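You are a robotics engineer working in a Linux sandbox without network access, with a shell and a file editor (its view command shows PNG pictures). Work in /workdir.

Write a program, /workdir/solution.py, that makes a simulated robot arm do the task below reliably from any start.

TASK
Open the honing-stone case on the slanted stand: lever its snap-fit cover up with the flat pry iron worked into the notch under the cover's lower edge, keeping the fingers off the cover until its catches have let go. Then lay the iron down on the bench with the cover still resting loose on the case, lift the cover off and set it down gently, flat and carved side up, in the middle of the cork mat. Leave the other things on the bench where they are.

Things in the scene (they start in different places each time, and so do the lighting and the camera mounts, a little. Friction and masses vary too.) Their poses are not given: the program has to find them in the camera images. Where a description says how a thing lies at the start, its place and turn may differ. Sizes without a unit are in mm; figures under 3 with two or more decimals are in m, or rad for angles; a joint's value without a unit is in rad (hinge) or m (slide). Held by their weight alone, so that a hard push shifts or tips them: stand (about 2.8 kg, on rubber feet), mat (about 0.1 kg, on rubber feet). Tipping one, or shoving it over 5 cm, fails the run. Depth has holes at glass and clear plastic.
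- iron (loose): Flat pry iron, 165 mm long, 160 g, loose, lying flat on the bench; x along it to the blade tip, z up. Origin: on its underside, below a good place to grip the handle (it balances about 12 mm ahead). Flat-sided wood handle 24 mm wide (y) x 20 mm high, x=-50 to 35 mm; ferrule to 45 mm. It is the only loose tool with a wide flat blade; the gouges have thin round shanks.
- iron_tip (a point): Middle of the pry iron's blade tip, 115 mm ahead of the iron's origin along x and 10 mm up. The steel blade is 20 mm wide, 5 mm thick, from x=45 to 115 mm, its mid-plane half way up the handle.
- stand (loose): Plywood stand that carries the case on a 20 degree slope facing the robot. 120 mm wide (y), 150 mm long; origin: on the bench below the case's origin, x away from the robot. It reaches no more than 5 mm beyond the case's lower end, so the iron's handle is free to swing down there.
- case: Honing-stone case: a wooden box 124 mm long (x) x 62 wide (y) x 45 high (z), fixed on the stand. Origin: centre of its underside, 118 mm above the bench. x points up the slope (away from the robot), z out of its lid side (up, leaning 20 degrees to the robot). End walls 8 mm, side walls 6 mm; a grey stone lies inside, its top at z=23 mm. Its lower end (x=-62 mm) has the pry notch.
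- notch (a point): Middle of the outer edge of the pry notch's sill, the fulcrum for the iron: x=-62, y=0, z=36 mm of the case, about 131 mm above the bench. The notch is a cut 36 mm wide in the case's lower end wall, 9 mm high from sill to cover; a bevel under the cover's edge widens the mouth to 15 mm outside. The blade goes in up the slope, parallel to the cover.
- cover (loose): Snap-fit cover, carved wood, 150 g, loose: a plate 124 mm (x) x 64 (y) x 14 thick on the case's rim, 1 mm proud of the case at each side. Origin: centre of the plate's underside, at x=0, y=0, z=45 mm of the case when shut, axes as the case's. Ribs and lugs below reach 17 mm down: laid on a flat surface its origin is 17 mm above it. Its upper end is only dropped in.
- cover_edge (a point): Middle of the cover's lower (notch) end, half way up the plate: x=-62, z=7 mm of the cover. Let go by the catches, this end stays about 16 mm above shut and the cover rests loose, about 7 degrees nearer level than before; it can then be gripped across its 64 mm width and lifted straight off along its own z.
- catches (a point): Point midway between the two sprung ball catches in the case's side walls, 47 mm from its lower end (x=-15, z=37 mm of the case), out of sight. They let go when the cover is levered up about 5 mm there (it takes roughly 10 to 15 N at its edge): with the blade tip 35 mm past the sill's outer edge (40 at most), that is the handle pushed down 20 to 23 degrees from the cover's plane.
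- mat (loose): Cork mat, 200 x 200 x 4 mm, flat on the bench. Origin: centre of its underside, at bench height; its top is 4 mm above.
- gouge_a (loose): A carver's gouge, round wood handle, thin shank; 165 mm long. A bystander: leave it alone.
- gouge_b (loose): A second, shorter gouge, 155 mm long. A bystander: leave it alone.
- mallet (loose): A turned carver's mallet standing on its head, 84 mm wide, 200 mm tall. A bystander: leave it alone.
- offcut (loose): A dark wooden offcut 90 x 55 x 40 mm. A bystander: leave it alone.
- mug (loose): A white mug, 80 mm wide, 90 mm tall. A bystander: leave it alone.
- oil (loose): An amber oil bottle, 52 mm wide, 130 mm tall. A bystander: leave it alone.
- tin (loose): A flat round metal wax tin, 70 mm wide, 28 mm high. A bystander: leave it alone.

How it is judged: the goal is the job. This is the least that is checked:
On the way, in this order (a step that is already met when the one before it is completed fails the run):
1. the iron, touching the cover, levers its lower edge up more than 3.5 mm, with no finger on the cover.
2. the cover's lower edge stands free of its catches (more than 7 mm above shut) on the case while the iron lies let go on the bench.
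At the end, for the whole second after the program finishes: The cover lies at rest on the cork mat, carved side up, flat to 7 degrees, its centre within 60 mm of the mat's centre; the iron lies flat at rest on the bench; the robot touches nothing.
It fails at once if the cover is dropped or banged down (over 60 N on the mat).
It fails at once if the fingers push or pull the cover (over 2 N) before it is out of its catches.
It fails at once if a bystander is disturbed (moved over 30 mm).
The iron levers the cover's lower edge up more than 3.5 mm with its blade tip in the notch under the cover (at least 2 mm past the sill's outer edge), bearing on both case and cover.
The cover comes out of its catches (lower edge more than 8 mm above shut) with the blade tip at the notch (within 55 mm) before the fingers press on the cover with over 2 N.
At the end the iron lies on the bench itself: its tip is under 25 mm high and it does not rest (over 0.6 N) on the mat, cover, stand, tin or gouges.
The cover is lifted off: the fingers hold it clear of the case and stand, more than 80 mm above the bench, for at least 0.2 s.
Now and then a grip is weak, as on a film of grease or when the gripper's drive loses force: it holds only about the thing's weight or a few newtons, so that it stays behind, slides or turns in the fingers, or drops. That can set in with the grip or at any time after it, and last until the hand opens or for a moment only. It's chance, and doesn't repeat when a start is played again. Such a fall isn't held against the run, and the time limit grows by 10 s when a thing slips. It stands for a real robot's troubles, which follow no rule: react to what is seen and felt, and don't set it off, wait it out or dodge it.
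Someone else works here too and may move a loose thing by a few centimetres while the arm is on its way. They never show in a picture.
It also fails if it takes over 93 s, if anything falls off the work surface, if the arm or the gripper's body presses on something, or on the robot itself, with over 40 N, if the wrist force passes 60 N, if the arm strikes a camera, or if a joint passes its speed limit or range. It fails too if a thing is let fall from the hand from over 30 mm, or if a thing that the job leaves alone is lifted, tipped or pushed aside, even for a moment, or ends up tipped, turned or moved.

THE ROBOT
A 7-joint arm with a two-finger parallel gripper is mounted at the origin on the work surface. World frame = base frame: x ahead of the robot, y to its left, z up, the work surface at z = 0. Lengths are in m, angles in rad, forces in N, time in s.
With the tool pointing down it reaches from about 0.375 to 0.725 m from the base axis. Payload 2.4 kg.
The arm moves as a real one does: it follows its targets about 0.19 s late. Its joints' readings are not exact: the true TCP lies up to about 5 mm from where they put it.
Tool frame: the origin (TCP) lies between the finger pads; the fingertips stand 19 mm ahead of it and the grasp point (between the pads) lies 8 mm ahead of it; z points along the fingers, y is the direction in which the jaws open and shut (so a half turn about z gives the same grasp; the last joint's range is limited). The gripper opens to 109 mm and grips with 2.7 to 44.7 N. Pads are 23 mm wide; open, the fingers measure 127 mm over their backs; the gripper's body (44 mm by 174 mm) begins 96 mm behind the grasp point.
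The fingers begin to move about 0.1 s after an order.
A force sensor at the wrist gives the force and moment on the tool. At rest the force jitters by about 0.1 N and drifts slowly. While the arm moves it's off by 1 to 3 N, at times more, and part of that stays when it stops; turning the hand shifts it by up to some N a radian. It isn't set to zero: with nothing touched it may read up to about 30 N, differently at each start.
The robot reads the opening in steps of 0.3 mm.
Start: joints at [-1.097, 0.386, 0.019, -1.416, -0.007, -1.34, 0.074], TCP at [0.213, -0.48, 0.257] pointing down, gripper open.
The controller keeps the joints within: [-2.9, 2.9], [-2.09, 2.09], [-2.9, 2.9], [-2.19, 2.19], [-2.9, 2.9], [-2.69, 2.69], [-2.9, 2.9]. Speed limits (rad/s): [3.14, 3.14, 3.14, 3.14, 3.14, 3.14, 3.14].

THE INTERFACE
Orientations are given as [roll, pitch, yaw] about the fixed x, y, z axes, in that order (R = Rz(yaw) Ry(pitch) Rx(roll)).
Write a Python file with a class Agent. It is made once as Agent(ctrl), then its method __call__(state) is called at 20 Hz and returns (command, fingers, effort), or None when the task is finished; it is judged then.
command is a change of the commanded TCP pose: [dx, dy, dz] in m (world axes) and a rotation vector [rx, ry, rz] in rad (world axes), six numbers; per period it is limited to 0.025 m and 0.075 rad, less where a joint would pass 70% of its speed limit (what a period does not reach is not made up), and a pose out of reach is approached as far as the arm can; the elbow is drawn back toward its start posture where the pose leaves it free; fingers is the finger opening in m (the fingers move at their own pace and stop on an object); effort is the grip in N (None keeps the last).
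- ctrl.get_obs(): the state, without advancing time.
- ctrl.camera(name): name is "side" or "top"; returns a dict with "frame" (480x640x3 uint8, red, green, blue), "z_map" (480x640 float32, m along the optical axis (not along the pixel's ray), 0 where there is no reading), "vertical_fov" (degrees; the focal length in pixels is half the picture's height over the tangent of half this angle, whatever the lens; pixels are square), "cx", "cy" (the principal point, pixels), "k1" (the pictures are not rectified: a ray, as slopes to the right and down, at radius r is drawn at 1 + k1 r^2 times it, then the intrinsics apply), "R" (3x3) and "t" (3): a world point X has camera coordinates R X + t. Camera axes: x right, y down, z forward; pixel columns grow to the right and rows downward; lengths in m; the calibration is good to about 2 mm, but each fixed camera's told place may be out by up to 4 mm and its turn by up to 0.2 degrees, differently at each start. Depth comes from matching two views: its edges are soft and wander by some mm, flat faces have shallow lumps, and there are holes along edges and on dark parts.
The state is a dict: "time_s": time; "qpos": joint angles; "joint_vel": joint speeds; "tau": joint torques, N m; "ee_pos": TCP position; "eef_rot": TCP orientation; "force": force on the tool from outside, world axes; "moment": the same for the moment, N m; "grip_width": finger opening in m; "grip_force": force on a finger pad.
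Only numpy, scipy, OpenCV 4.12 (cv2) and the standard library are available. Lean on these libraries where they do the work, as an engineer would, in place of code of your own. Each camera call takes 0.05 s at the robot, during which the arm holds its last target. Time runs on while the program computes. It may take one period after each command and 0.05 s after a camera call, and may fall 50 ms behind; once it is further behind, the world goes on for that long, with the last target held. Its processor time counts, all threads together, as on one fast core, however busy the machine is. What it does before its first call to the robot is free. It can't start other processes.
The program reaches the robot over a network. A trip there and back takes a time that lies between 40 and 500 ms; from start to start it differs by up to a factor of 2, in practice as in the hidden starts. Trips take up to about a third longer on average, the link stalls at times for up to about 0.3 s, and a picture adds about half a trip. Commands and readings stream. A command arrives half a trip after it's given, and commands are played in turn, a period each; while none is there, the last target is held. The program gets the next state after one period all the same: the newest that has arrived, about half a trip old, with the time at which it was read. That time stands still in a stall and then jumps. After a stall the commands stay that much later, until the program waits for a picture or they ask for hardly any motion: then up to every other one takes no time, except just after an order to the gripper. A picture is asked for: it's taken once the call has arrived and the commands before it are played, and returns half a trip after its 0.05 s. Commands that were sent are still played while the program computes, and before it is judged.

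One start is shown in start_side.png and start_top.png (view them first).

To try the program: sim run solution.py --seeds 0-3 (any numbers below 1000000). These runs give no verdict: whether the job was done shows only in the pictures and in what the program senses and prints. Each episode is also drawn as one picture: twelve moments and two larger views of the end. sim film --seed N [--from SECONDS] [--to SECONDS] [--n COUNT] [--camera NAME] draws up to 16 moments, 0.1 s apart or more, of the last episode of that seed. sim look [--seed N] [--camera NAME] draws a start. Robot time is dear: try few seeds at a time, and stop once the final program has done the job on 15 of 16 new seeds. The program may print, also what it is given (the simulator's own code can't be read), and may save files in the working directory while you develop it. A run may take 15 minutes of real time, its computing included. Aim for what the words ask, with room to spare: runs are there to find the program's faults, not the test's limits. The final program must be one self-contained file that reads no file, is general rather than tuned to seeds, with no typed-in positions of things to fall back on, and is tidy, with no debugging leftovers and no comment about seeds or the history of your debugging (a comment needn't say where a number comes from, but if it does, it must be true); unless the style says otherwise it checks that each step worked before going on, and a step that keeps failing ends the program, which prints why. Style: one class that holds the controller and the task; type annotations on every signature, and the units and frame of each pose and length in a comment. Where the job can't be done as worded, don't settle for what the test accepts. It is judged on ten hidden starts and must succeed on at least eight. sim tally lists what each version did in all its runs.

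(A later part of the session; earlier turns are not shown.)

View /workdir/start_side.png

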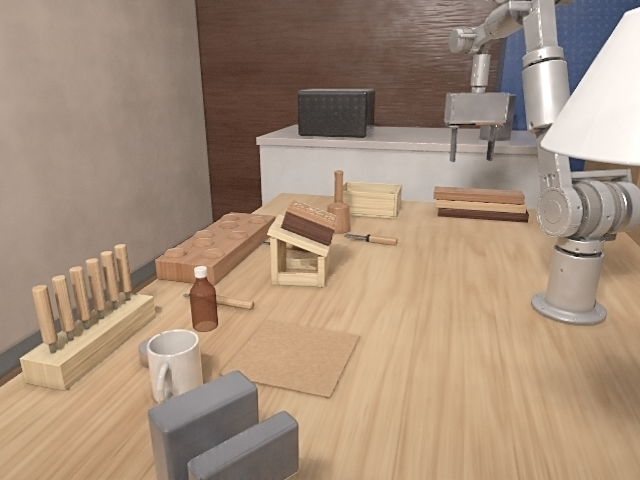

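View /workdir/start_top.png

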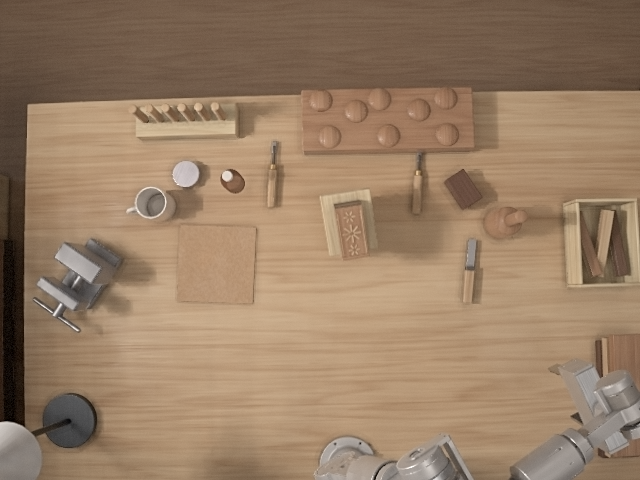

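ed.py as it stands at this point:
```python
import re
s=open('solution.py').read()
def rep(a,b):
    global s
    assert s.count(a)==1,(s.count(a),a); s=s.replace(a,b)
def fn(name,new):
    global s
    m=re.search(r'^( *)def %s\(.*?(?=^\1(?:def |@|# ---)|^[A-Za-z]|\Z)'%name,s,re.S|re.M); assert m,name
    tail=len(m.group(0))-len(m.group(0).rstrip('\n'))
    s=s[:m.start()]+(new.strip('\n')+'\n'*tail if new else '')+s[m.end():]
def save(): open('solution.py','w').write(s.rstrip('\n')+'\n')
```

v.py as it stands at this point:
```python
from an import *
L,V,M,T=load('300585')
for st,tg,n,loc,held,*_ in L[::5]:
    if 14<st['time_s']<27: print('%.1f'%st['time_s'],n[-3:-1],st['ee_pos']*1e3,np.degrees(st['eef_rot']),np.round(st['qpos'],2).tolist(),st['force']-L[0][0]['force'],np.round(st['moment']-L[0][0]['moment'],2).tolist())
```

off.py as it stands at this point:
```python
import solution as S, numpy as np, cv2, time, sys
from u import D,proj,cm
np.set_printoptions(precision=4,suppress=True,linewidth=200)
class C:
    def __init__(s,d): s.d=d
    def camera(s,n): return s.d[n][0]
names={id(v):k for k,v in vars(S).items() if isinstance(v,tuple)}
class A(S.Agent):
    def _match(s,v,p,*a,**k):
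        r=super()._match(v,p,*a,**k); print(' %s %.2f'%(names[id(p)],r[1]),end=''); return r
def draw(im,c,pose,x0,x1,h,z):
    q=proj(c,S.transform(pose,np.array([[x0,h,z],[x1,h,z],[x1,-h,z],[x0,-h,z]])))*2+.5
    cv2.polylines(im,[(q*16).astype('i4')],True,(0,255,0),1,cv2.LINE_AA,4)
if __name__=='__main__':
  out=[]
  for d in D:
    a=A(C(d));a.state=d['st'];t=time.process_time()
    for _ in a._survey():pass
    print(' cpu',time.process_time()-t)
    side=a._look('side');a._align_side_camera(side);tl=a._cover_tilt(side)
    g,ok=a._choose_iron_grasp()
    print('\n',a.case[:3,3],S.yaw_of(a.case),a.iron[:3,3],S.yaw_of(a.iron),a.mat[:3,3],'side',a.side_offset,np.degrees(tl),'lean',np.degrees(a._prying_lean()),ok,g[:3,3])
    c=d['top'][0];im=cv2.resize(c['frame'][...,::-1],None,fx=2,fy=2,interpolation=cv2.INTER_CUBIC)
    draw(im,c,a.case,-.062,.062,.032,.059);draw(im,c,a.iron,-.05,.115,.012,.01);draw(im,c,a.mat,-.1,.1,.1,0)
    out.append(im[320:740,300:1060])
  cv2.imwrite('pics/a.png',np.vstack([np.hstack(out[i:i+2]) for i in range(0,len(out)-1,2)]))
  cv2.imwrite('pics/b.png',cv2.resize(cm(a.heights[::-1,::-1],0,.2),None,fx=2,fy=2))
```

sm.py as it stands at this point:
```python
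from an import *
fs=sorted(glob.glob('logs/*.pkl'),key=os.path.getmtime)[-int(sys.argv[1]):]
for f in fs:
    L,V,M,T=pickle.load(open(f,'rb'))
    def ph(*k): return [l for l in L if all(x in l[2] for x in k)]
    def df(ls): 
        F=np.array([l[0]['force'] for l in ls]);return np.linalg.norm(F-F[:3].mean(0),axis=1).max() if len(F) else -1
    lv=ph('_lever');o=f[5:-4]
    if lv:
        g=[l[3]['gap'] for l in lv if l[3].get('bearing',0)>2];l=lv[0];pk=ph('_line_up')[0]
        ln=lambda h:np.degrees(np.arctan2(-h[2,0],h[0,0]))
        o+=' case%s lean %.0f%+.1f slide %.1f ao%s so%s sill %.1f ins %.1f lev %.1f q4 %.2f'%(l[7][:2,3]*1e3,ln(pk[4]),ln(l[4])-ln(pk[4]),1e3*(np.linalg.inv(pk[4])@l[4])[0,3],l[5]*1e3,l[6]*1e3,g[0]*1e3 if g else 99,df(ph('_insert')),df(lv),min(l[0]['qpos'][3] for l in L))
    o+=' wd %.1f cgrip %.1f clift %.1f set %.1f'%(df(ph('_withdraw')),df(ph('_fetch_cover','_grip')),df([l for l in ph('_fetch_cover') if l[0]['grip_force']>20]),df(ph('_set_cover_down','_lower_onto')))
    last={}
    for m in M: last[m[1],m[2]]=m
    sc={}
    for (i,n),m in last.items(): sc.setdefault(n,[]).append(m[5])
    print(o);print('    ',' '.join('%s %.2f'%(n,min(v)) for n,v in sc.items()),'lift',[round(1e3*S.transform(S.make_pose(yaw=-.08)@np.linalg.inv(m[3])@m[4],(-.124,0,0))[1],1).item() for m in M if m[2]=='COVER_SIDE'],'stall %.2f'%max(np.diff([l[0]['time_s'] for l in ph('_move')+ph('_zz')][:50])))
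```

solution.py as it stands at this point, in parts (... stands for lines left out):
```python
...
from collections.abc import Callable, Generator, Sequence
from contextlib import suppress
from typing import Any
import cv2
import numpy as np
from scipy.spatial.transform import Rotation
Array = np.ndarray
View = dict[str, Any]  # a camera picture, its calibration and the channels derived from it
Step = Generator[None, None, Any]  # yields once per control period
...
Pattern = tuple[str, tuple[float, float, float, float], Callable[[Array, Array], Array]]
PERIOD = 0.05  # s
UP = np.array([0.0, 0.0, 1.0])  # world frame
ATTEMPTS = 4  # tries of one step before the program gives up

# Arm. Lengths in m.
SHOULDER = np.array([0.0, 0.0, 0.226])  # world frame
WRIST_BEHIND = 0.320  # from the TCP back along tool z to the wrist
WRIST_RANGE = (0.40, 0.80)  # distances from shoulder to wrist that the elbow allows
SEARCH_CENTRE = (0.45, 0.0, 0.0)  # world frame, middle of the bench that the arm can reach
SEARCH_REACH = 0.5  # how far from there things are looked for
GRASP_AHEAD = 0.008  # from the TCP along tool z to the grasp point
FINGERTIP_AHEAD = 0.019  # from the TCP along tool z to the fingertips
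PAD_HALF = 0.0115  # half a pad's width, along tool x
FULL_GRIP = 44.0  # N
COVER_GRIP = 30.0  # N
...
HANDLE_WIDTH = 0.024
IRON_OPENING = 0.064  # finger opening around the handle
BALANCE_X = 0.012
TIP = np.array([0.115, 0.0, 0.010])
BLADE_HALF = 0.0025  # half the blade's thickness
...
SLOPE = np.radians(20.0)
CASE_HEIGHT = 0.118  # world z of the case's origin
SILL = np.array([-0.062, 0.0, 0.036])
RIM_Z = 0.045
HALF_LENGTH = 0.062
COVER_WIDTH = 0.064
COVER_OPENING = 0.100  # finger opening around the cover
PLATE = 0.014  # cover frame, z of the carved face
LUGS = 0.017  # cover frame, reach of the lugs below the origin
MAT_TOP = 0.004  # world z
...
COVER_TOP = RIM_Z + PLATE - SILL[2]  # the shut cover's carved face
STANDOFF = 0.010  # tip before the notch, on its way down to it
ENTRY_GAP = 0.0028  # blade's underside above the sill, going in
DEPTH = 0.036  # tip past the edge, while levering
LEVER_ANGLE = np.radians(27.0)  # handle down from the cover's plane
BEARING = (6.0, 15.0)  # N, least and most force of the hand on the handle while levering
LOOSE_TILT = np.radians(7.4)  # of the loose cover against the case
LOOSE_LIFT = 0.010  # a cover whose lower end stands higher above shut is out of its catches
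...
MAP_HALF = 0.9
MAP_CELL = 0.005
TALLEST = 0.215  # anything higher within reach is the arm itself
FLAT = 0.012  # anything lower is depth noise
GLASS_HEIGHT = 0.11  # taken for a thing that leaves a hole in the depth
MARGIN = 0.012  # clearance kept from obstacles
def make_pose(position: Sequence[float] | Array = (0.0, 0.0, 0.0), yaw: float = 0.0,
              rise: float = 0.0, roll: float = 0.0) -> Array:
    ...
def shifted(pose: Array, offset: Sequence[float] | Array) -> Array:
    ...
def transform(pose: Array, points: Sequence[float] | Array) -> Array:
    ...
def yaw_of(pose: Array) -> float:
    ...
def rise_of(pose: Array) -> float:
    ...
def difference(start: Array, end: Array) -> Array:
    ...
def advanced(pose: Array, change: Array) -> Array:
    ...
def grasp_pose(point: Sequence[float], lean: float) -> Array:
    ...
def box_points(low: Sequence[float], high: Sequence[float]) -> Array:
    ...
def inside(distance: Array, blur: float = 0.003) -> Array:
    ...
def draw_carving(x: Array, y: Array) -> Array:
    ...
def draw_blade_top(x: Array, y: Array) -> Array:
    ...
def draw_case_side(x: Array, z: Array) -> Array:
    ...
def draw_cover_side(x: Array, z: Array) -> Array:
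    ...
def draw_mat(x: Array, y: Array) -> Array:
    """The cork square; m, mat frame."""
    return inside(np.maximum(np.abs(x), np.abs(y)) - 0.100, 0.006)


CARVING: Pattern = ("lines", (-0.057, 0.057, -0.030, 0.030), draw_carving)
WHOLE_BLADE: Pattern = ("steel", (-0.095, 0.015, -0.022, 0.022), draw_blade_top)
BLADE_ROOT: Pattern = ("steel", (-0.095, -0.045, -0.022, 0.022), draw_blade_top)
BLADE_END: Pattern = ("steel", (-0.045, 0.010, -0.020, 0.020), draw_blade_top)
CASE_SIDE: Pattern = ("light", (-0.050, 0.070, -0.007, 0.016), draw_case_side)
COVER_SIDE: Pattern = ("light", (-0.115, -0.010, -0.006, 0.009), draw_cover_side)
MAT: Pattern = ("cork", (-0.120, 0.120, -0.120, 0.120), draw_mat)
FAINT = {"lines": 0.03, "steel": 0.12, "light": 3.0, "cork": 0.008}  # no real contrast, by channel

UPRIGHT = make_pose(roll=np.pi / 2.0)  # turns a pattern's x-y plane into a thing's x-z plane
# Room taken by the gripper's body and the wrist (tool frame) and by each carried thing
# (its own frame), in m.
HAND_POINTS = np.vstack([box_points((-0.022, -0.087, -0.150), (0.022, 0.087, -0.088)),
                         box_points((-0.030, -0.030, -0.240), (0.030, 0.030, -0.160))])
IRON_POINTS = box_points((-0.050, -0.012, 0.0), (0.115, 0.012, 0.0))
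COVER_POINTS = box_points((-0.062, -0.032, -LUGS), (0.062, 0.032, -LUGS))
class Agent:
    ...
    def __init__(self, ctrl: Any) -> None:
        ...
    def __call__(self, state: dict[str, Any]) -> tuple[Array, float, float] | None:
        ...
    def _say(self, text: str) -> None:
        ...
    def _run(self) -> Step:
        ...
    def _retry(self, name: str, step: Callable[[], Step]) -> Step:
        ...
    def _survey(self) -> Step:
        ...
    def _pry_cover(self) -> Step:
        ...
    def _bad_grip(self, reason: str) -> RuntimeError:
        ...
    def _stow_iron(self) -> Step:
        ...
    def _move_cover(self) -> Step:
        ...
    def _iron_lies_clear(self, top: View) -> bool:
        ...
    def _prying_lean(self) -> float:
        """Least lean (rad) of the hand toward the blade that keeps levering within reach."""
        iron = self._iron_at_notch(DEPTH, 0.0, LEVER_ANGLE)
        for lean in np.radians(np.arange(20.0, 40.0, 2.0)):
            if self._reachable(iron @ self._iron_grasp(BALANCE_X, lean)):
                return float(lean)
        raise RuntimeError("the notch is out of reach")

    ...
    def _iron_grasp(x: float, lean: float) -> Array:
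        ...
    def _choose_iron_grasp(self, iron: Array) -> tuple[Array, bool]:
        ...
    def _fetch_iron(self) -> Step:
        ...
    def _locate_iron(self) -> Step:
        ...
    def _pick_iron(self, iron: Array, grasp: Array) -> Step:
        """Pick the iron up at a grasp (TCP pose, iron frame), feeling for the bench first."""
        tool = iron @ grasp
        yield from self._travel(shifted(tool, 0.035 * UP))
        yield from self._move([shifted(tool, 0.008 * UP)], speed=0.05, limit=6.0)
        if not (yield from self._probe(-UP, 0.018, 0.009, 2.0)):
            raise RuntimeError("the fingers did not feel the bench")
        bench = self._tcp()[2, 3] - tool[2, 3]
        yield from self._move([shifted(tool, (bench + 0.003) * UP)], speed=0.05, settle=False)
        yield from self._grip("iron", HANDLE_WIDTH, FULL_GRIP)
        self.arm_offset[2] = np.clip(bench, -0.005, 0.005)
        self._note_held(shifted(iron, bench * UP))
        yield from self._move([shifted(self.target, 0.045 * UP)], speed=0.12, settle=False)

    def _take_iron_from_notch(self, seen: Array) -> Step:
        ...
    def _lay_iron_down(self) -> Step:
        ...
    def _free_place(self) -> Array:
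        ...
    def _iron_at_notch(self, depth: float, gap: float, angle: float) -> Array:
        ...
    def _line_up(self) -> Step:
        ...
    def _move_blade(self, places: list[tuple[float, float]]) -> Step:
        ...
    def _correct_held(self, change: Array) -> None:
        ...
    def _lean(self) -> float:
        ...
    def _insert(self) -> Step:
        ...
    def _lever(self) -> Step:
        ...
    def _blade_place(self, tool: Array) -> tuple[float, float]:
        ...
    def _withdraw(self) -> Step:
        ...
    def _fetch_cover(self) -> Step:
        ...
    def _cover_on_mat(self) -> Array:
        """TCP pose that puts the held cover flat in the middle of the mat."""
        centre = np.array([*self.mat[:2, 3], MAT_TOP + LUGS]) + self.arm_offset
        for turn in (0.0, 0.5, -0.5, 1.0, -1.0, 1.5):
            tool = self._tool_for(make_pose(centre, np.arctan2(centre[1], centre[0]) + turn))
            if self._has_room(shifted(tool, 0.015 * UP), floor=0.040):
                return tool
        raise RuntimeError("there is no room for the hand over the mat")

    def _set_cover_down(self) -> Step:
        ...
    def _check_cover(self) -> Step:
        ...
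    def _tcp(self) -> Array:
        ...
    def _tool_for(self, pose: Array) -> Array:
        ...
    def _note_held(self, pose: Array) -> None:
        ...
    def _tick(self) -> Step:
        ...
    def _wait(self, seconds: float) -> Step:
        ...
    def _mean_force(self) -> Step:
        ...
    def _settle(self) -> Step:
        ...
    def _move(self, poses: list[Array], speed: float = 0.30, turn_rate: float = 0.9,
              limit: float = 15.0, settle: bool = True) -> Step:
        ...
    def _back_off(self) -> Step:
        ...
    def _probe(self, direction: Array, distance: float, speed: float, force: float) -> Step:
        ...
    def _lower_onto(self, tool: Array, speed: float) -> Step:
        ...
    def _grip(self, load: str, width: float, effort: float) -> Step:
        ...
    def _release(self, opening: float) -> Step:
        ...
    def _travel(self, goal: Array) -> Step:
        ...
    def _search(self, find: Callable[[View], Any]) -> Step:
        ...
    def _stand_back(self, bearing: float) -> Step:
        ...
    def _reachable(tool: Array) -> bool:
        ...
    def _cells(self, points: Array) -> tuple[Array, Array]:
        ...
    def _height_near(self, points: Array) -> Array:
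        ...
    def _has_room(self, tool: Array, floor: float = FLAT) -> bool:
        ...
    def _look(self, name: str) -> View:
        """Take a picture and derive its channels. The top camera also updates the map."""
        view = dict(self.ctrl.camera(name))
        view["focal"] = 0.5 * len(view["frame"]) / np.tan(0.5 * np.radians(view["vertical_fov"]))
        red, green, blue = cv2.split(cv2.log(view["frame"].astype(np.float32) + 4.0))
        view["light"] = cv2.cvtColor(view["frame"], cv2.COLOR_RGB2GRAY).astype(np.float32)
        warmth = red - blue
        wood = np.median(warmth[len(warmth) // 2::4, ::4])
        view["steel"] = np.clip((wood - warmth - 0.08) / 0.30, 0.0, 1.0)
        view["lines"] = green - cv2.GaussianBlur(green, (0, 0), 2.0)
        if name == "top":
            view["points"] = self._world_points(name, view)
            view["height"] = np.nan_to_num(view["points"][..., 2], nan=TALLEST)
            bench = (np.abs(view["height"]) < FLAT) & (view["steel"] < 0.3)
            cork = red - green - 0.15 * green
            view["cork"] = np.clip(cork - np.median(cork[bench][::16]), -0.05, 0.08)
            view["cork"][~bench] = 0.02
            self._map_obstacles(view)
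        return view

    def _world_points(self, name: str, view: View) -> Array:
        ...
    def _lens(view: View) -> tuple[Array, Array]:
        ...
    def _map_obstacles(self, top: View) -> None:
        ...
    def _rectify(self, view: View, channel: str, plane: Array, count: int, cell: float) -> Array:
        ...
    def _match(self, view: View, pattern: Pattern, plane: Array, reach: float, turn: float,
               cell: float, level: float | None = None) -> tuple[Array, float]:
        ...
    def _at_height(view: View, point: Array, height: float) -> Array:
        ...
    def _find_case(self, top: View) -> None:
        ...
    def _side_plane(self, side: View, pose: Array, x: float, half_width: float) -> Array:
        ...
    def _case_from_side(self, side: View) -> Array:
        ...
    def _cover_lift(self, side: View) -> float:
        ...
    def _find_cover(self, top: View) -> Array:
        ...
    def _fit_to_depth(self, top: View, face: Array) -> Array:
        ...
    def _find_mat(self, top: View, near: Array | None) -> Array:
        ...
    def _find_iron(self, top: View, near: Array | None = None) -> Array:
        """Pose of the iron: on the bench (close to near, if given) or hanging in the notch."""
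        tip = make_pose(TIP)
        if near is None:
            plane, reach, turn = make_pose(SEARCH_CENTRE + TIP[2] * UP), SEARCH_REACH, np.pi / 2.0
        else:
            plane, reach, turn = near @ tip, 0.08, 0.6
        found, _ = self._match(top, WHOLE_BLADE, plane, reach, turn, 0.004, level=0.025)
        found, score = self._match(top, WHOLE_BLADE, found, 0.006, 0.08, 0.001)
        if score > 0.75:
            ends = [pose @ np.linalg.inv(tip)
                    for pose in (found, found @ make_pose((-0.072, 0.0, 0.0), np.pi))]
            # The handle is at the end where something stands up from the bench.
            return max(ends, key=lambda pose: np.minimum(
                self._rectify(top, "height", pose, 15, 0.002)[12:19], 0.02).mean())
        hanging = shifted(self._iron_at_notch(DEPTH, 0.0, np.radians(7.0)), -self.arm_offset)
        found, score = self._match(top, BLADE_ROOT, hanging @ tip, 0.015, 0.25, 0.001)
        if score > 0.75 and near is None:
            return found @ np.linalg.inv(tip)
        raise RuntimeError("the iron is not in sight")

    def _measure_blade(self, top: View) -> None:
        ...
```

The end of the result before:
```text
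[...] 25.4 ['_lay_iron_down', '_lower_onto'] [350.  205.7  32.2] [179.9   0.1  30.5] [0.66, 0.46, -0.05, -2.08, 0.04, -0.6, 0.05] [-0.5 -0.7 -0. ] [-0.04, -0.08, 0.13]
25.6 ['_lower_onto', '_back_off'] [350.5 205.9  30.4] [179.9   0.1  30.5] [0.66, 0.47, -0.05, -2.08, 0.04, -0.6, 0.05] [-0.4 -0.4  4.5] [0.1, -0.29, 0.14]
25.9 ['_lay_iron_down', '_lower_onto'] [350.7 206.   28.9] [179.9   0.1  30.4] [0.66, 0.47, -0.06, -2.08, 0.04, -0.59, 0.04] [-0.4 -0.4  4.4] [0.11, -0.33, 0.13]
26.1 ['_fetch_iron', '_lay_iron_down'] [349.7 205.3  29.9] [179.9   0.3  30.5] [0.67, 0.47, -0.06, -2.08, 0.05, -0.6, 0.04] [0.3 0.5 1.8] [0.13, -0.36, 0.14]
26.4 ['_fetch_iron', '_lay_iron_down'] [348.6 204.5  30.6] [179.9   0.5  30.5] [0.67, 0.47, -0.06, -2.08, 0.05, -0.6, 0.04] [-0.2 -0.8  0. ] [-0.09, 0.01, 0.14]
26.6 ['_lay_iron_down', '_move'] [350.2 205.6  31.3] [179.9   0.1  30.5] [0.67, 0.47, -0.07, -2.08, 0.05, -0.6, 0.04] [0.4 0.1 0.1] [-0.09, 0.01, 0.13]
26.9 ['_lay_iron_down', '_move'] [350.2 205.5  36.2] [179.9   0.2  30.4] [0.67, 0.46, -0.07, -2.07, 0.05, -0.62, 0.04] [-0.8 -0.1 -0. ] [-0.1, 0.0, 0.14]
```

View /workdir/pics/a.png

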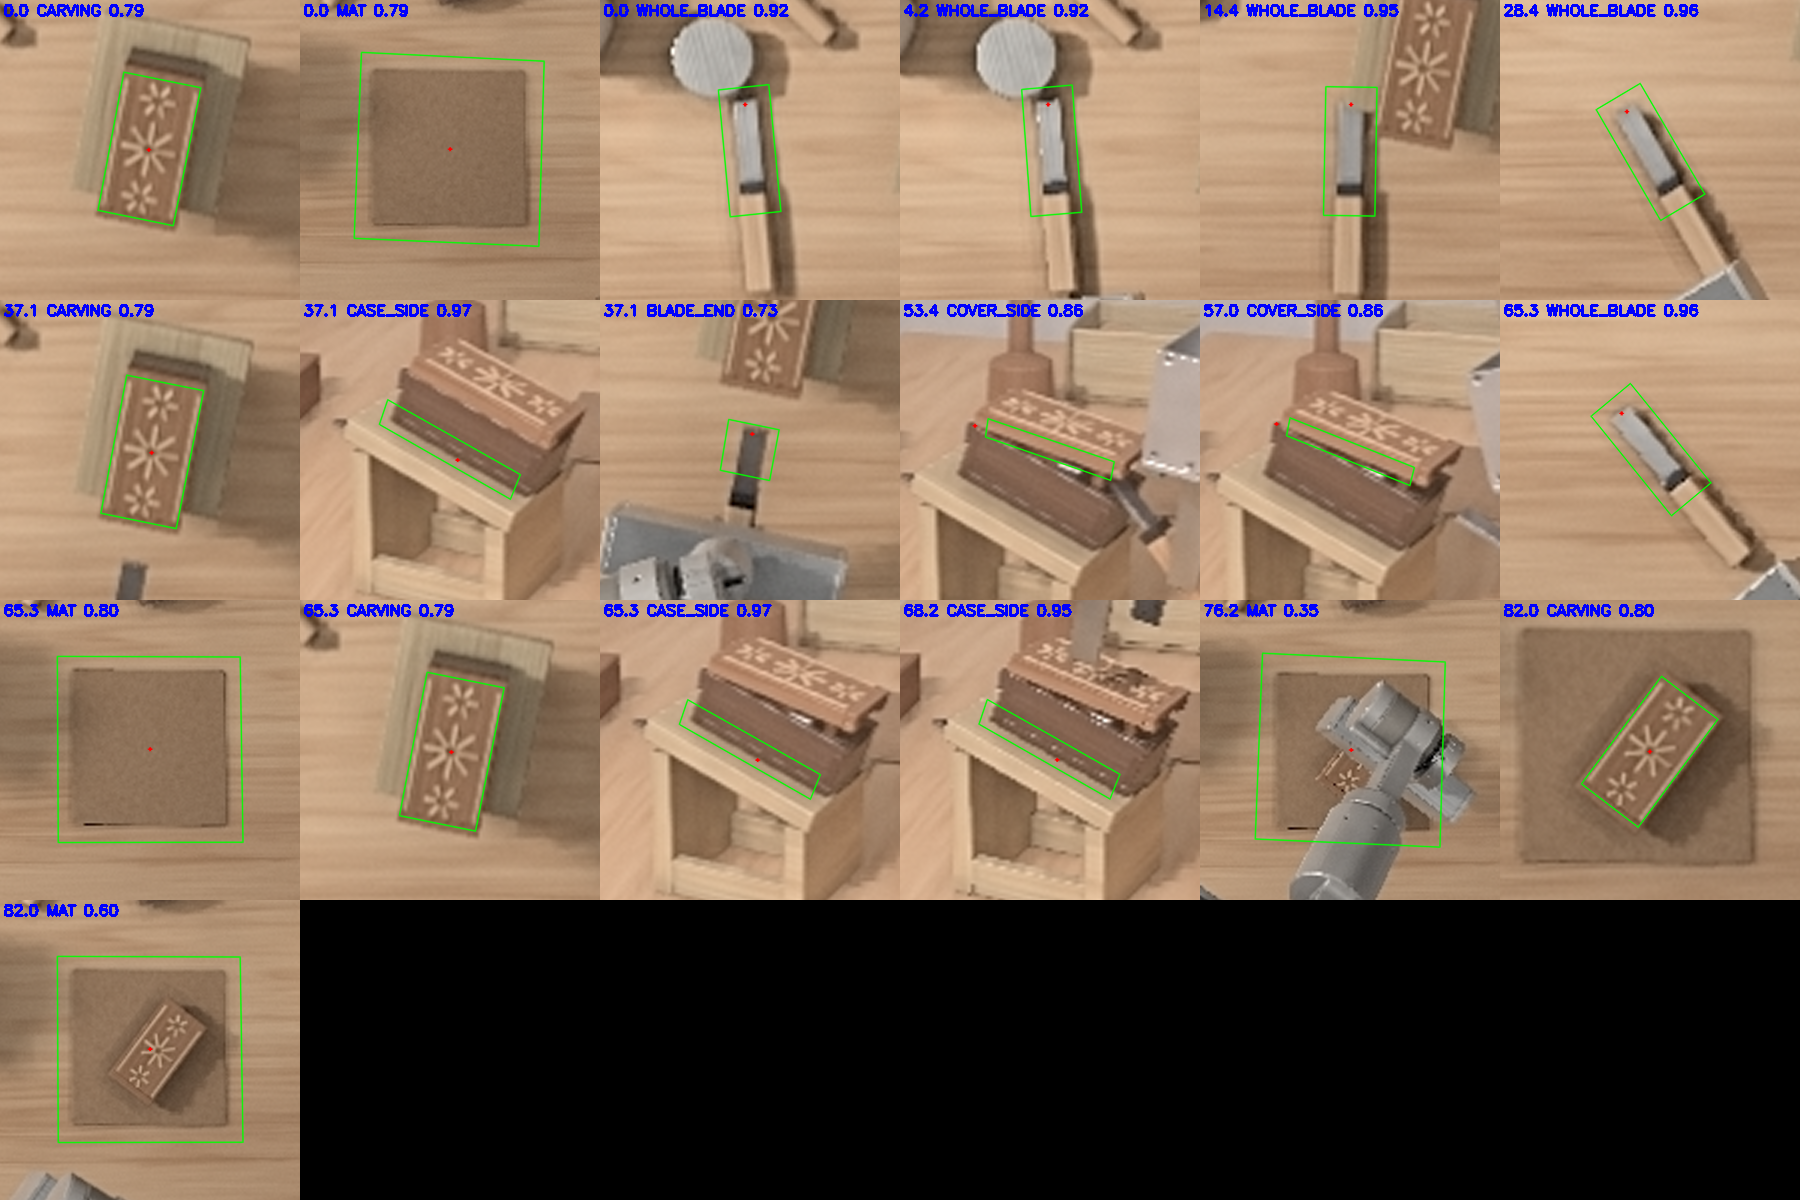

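```bash
cd /workdir; cat > e4.py <<'E'
from ed import *
rep('''            bench = (np.abs(view["height"]) < FLAT) & (view["steel"] < 0.3)
            cork = red - green - 0.15 * green
            view["cork"] = np.clip(cork - np.median(cork[bench][::16]), -0.05, 0.08)
            view["cork"][~bench] = 0.02
            self._map_obstacles(view)
        return view
''','''            view["cork"] = self._speckle(view)
            self._map_obstacles(view)
        return view

    @staticmethod
    def _speckle(top: View) -> Array:
        """1 where the flat surface is speckled like cork, 0 where it is grained like the bench.
        Unlike colour, this holds in shadow. What is not flat gets an undecided value."""
        detail = top["light"] - cv2.GaussianBlur(top["light"], (0, 0), 1.2)
        speckle = np.sqrt(np.maximum(cv2.cornerMinEigenVal(detail, 5, ksize=1), 0.0))
        flat = cv2.erode((np.abs(top["height"]) < 0.015).astype(np.uint8), np.ones((5, 5))) > 0
        speckle = np.clip((speckle / np.median(speckle[flat][::16]) - 1.1) / 0.6, 0.0, 1.0)
        return np.where(flat, speckle, np.float32(0.4))
''')
rep('"cork": 0.008','"cork": 0.05')
rep('''            ends = [pose @ np.linalg.inv(tip)
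                    for pose in (found, found @ make_pose((-0.072, 0.0, 0.0), np.pi))]
            # The handle is at the end where something stands up from the bench.
            return max(ends, key=lambda pose: np.minimum(
                self._rectify(top, "height", pose, 15, 0.002)[12:19], 0.02).mean())
''','''            iron = found @ np.linalg.inv(tip)
            reverse = found @ make_pose((-0.072, 0.0, 0.0), np.pi) @ np.linalg.inv(tip)
            if near is None and self._handle_score(top, reverse) > self._handle_score(top, iron):
                return reverse
            return iron
''')
rep('''        found, score = self._match(top, BLADE_ROOT, hanging @ tip, 0.015, 0.25, 0.001)
        if score > 0.75 and near is None:
            return found @ np.linalg.inv(tip)
        raise RuntimeError("the iron is not in sight")
''','''        found, score = self._match(top, BLADE_ROOT, hanging @ tip, 0.020, 0.0, 0.001)
        if score > 0.6:
            return found @ np.linalg.inv(tip)
        raise RuntimeError("the iron is not in sight")

    def _handle_score(self, top: View, iron: Array) -> float:
        """How much like a raised wooden handle and a dark ferrule an iron pose makes things look."""
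        axis = iron @ make_pose(TIP[2] * UP)
        height, steel, light = (self._rectify(top, channel, axis, 22, 0.002)[20:25]
                                for channel in ("height", "steel", "light"))
        handle = np.clip(1.0 - np.abs(height - 0.018) / 0.018, 0.0, 1.0) * (1.0 - steel)
        return float(handle[:, :37].mean() - light[:, 41:44].mean() / light[:, :37].mean())
''')
rep('(-0.095, -0.045, -0.022, 0.022)','(-0.095, -0.055, -0.022, 0.022)')
rep('''        yield from self._move([shifted(self.target, 0.045 * UP)], speed=0.12, settle=False)
''','''        # Up and backward, in case the tip lies against or under something.
        lift = [shifted(self.target, 0.008 * UP - 0.004 * iron[:3, 0]),
                shifted(self.target, 0.045 * UP - 0.025 * iron[:3, 0])]
        yield from self._move(lift, speed=0.12, settle=False)
''')
rep('self._probe(-UP, 0.018, 0.009, 2.0)','self._probe(-UP, 0.018, 0.007, 2.0)')
rep('shifted(tool, 0.008 * UP)], speed=0.05','shifted(tool, 0.0075 * UP)], speed=0.05')
rep('np.arange(20.0, 40.0, 2.0)','np.arange(20.0, 48.0, 2.0)')
rep('WRIST_RANGE = (0.40, 0.80)','WRIST_RANGE = (0.397, 0.805)')
rep('self._has_room(shifted(tool, (0.0, 0.0, 0.015)), floor=0.040)','self._has_room(tool, floor=0.080)') if 'self._has_room(shifted(tool, (0.0, 0.0, 0.015)), floor=0.040)' in open('solution.py').read() else rep('self._has_room(shifted(tool, 0.015 * UP), floor=0.040)','self._has_room(tool, floor=0.080)')
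save()
E
python3 e4.py; cat > v.py <<'E'
from off import *
import glob,pickle
np.set_printoptions(precision=3,suppress=True,linewidth=200)
out=[]
class B(S.Agent):
    def _match(s,v,p,*a,**k):
        r=super()._match(v,p,*a,**k); s.sc[names[id(p)]]=round(r[1],2); return r
for d in D:
    a=B(C(d));a.sc={};a.state=d['st']
    for _ in a._survey():pass
    side=a._look('side');a.side_offset=a._case_from_side(side);tl=a._cover_lift(side)
    top=a._look('top');a.opening=.064
    g,ok=a._choose_iron_grasp(a.iron);sc=dict(a.sc)
    hs=a._handle_score(top,a.iron),a._handle_score(top,a.iron@S.make_pose((.158,0,0),np.pi))
    k=top['cork'].copy();q=proj(top,S.transform(a.mat,np.array([[1,1,0],[1,-1,0],[-1,-1,0],[-1,1,0]])*.1)).astype('i4');cv2.fillConvexPoly(top['cork'],q,0)
    _,s2=a._match(top,S.MAT,S.make_pose(S.SEARCH_CENTRE),.5,np.pi/4,.005,level=S.FLAT)
    print(a.case[:2,3],'%.2f'%S.yaw_of(a.case),a.iron[:2,3],'%.2f'%S.yaw_of(a.iron),a.mat[:2,3],'lift %.1f lean %.0f'%(tl*1e3,np.degrees(a._prying_lean())),ok,'%.3f'%g[0,3],list(sc.values()),'mat2 %.2f'%s2,'h %.2f %.2f'%hs)
    c=d['top'][0];im=cv2.resize(c['frame'][...,::-1],None,fx=2,fy=2,interpolation=cv2.INTER_CUBIC)
    draw(im,c,a.case,-.062,.062,.032,.059);draw(im,c,a.iron,-.05,.115,.012,.01);draw(im,c,a.mat,-.1,.1,.1,0)
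    out.append(cv2.resize(im[320:780,260:1060],None,fx=.48,fy=.48,interpolation=cv2.INTER_AREA))
cv2.imwrite('pics/a.png',np.vstack([np.hstack(out[i:i+5]) for i in range(0,30,5)]))
ims=[]
for f in sorted(glob.glob('logs/*.pkl')):
    L,V,M,T=pickle.load(open(f,'rb'))
    m0=[m for m in M if m[2]=='MAT'][0]
    for m in M:
        if m[2] in('MAT','BLADE_END') and m[0]>1:
            st,n,v=V[m[1]];a=B(C({'top':[v]}));a.sc={};a.state=st;top=a._look('top')
            if m[2]=='MAT':
                r,s=a._match(top,S.MAT,m0[4],.07,.4,.004);print(f,'%.0f'%m[0],'%.2f'%s,1e3*(r-m0[4])[:2,3])
            elif m[3][0,3]!=M[M.index(m)-1 if 0 else 0][3][0,3] and len(ims)<40: ims.append(cv2.resize(cm(a._rectify(top,'steel',m[4],50,.001),0,1),None,fx=1.5,fy=1.5))
ims=ims[1::2];cv2.imwrite('pics/b.png',np.hstack(ims[:12]))
E
python3 v.py
```

View /workdir/pics/a.png

View /workdir/pics/b.png

```text
[0.57  0.089] 0.20 [0.503 0.27 ] -0.08 [ 0.383 -0.239] lift -0.2 lean 30 True 0.016 [0.81, 0.76, 0.96, 0.98, 0.87] mat2 0.43 h 0.27 -0.88
[0.578 0.008] 0.00 [ 0.505 -0.248] -0.27 [0.41  0.242] lift 0.8 lean 30 True 0.016 [0.81, 0.72, 0.96, 0.97, 0.94] mat2 0.47 h 0.53 -1.20
[ 0.641 -0.033] -0.18 [ 0.419 -0.325] -0.55 [0.463 0.311] lift 0.3 lean 20 True 0.015 [0.69, 0.64, 0.96, 0.98, 0.98] mat2 0.42 h 0.39 -0.83
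[ 0.601 -0.063] -0.22 [ 0.458 -0.347] -0.67 [0.5   0.282] lift 0.3 lean 26 True 0.016 [0.75, 0.71, 0.97, 0.98, 0.98] mat2 0.37 h 0.41 -0.93
[ 0.635 -0.014] 0.19 [ 0.401 -0.264] -0.02 [0.477 0.284] lift 0.8 lean 20 True 0.015 [0.71, 0.76, 0.97, 0.98, 0.97] mat2 0.44 h 0.40 -0.95
[0.681 0.02 ] -0.10 [ 0.451 -0.314] -0.18 [0.453 0.34 ] lift 0.3 lean 20 True 0.015 [0.77, 0.73, 0.96, 0.98, 0.98] mat2 0.45 h 0.50 -0.93
[ 0.655 -0.034] -0.19 [ 0.412 -0.346] -0.06 [0.47  0.357] lift -0.1 lean 20 True 0.015 [0.69, 0.77, 0.96, 0.99, 0.98] mat2 0.42 h 0.48 -0.84
[0.602 0.017] -0.12 [0.513 0.268] -0.06 [ 0.448 -0.292] lift -0.2 lean 26 True 0.016 [0.77, 0.79, 0.96, 0.98, 0.96] mat2 0.37 h 0.51 -0.78
[0.604 0.009] 0.11 [ 0.424 -0.296] -0.20 [ 0.676 -0.368] lift 1.9 lean 26 True 0.016 [0.8, 0.4, 0.97, 0.97, 0.96] mat2 0.38 h 0.38 -0.78
[0.586 0.006] -0.19 [0.514 0.315] 0.43 [ 0.489 -0.276] lift 0.9 lean 28 True 0.016 [0.69, 0.72, 0.97, 0.97, 0.98] mat2 0.44 h 0.32 -0.75
[0.607 0.072] 0.12 [ 0.383 -0.325] -0.33 [0.43  0.242] lift 1.4 lean 26 True 0.016 [0.81, 0.72, 0.97, 0.97, 0.98] mat2 0.48 h 0.37 -0.88
[0.563 0.06 ] 0.16 [0.447 0.356] 0.37 [ 0.482 -0.259] lift 0.3 lean 32 True 0.016 [0.74, 0.66, 0.96, 0.99, 0.97] mat2 0.46 h 0.35 -1.02
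[ 0.648 -0.021] 0.02 [ 0.423 -0.277] 0.10 [0.392 0.336] lift 0.8 lean 20 True 0.015 [0.79, 0.75, 0.96, 0.98, 0.97] mat2 0.49 h 0.33 -0.73
[0.634 0.02 ] 0.00 [ 0.482 -0.343] -0.02 [0.51  0.265] lift 0.4 lean 22 True 0.015 [0.74, 0.79, 0.96, 0.98, 0.98] mat2 0.54 h 0.52 -1.15
[0.68  0.087] -0.21 [0.447 0.293] 0.14 [ 0.465 -0.265] lift 0.8 lean 20 True 0.015 [0.77, 0.77, 0.96, 0.97, 0.97] mat2 0.45 h 0.42 -0.74
[ 0.666 -0.047] -0.07 [0.468 0.216] -0.12 [ 0.382 -0.307] lift -0.7 lean 20 True 0.015 [0.82, 0.75, 0.93, 0.98, 0.95] mat2 0.45 h 0.36 -0.84
[ 0.633 -0.099] -0.06 [ 0.419 -0.239] 0.31 [0.402 0.223] lift 0.8 lean 20 True 0.015 [0.81, 0.83, 0.92, 0.98, 0.98] mat2 0.51 h 0.41 -0.82
[0.653 0.014] -0.15 [0.441 0.232] -0.28 [ 0.472 -0.299] lift 0.9 lean 20 True 0.015 [0.73, 0.74, 0.97, 0.98, 0.98] mat2 0.41 h 0.56 -0.87
[0.607 0.049] -0.20 [0.396 0.338] -0.14 [ 0.4   -0.348] lift -1.2 lean 22 True 0.015 [0.68, 0.78, 0.97, 0.99, 0.99] mat2 0.42 h 0.27 -0.92
[0.665 0.019] -0.18 [0.419 0.317] -0.14 [ 0.415 -0.324] lift 0.8 lean 20 True 0.015 [0.7, 0.74, 0.97, 0.98, 0.97] mat2 0.45 h 0.42 -0.91
[0.526 0.041] -0.21 [0.442 0.233] 0.10 [ 0.425 -0.359] lift -0.7 lean 36 True 0.017 [0.79, 0.57, 0.92, 0.97, 0.96] mat2 0.45 h 0.43 -0.53
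[0.599 0.011] 0.07 [0.43  0.295] -0.53 [0.685 0.364] lift 0.3 lean 28 True 0.016 [0.76, 0.48, 0.94, 0.98, 0.97] mat2 0.48 h 0.41 -0.71
[0.644 0.026] -0.07 [0.388 0.272] 0.04 [ 0.413 -0.321] lift 0.3 lean 20 True 0.015 [0.73, 0.75, 0.96, 0.98, 0.99] mat2 0.43 h 0.45 -0.91
[0.63  0.058] -0.10 [0.472 0.273] -0.02 [ 0.467 -0.338] lift 1.3 lean 20 True 0.015 [0.76, 0.72, 0.97, 0.98, 0.98] mat2 0.41 h 0.24 -0.91
[ 0.667 -0.059] -0.06 [ 0.469 -0.329] 0.18 [0.462 0.253] lift 0.8 lean 20 True 0.015 [0.77, 0.74, 0.95, 0.98, 0.98] mat2 0.44 h 0.23 -0.90
[ 0.68  -0.012] -0.18 [0.441 0.265] 0.06 [ 0.391 -0.3  ] lift -0.2 lean 20 True 0.015 [0.74, 0.75, 0.96, 0.98, 0.97] mat2 0.46 h 0.30 -0.94
[0.568 0.011] -0.03 [ 0.4   -0.289] -0.24 [ 0.651 -0.364] lift 0.8 lean 32 True 0.016 [0.77, 0.4, 0.96, 0.98, 0.98] mat2 0.40 h 0.62 -0.87
[0.575 0.002] 0.01 [ 0.423 -0.344] -0.08 [0.523 0.214] lift 0.9 lean 30 True 0.016 [0.79, 0.49, 0.96, 0.98, 0.97] mat2 0.40 h 0.23 -0.84
[ 0.615 -0.067] -0.20 [0.516 0.303] 0.14 [ 0.444 -0.367] lift 1.3 lean 24 True 0.015 [0.7, 0.42, 0.88, 0.96, 0.98] mat2 0.37 h 0.32 -0.75
[0.549 0.085] -0.01 [0.427 0.318] 0.02 [ 0.455 -0.35 ] lift 0.8 lean 34 True 0.016 [0.73, 0.79, 0.97, 0.98, 0.98] mat2 0.45 h 0.29 -1.14
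logs/-0.006_0.594.pkl 47 0.48 [  0.559 -23.993]
logs/-0.006_0.594.pkl 54 0.51 [-3.449 -8.252]
logs/0.012_0.588.pkl 48 0.48 [ 1.972 20.3  ]
logs/0.012_0.588.pkl 55 0.52 [-0.401  3.98 ]
logs/0.015_0.580.pkl 48 0.39 [ 10.398 -14.556]
logs/0.015_0.580.pkl 55 0.47 [-1.872 11.853]
logs/0.016_0.595.pkl 47 0.48 [  5.406 -17.052]
logs/0.016_0.595.pkl 54 0.50 [-0.624 -3.951]
logs/0.018_0.571.pkl 46 0.47 [  6.799 -15.026]
logs/0.018_0.571.pkl 53 0.45 [  2.148 -11.806]
logs/0.030_0.589.pkl 48 0.45 [ 2.872 20.193]
logs/0.030_0.589.pkl 54 0.49 [  4.14  -11.953]
logs/136324.pkl 61 0.40 [  3.744 -23.706]
logs/136324.pkl 71 0.45 [  4.465 -19.901]
logs/136324.pkl 77 0.48 [  3.744 -23.706]
logs/172042.pkl 38 0.70 [0. 0.]
logs/257773.pkl 68 0.26 [36.499 66.542]
logs/257773.pkl 77 0.35 [14.995 66.687]
logs/300585.pkl 65 0.56 [ -0.326 -27.998]
logs/300585.pkl 76 0.46 [11.15 30.26]
logs/300585.pkl 82 0.52 [ -0.28  -23.998]
```

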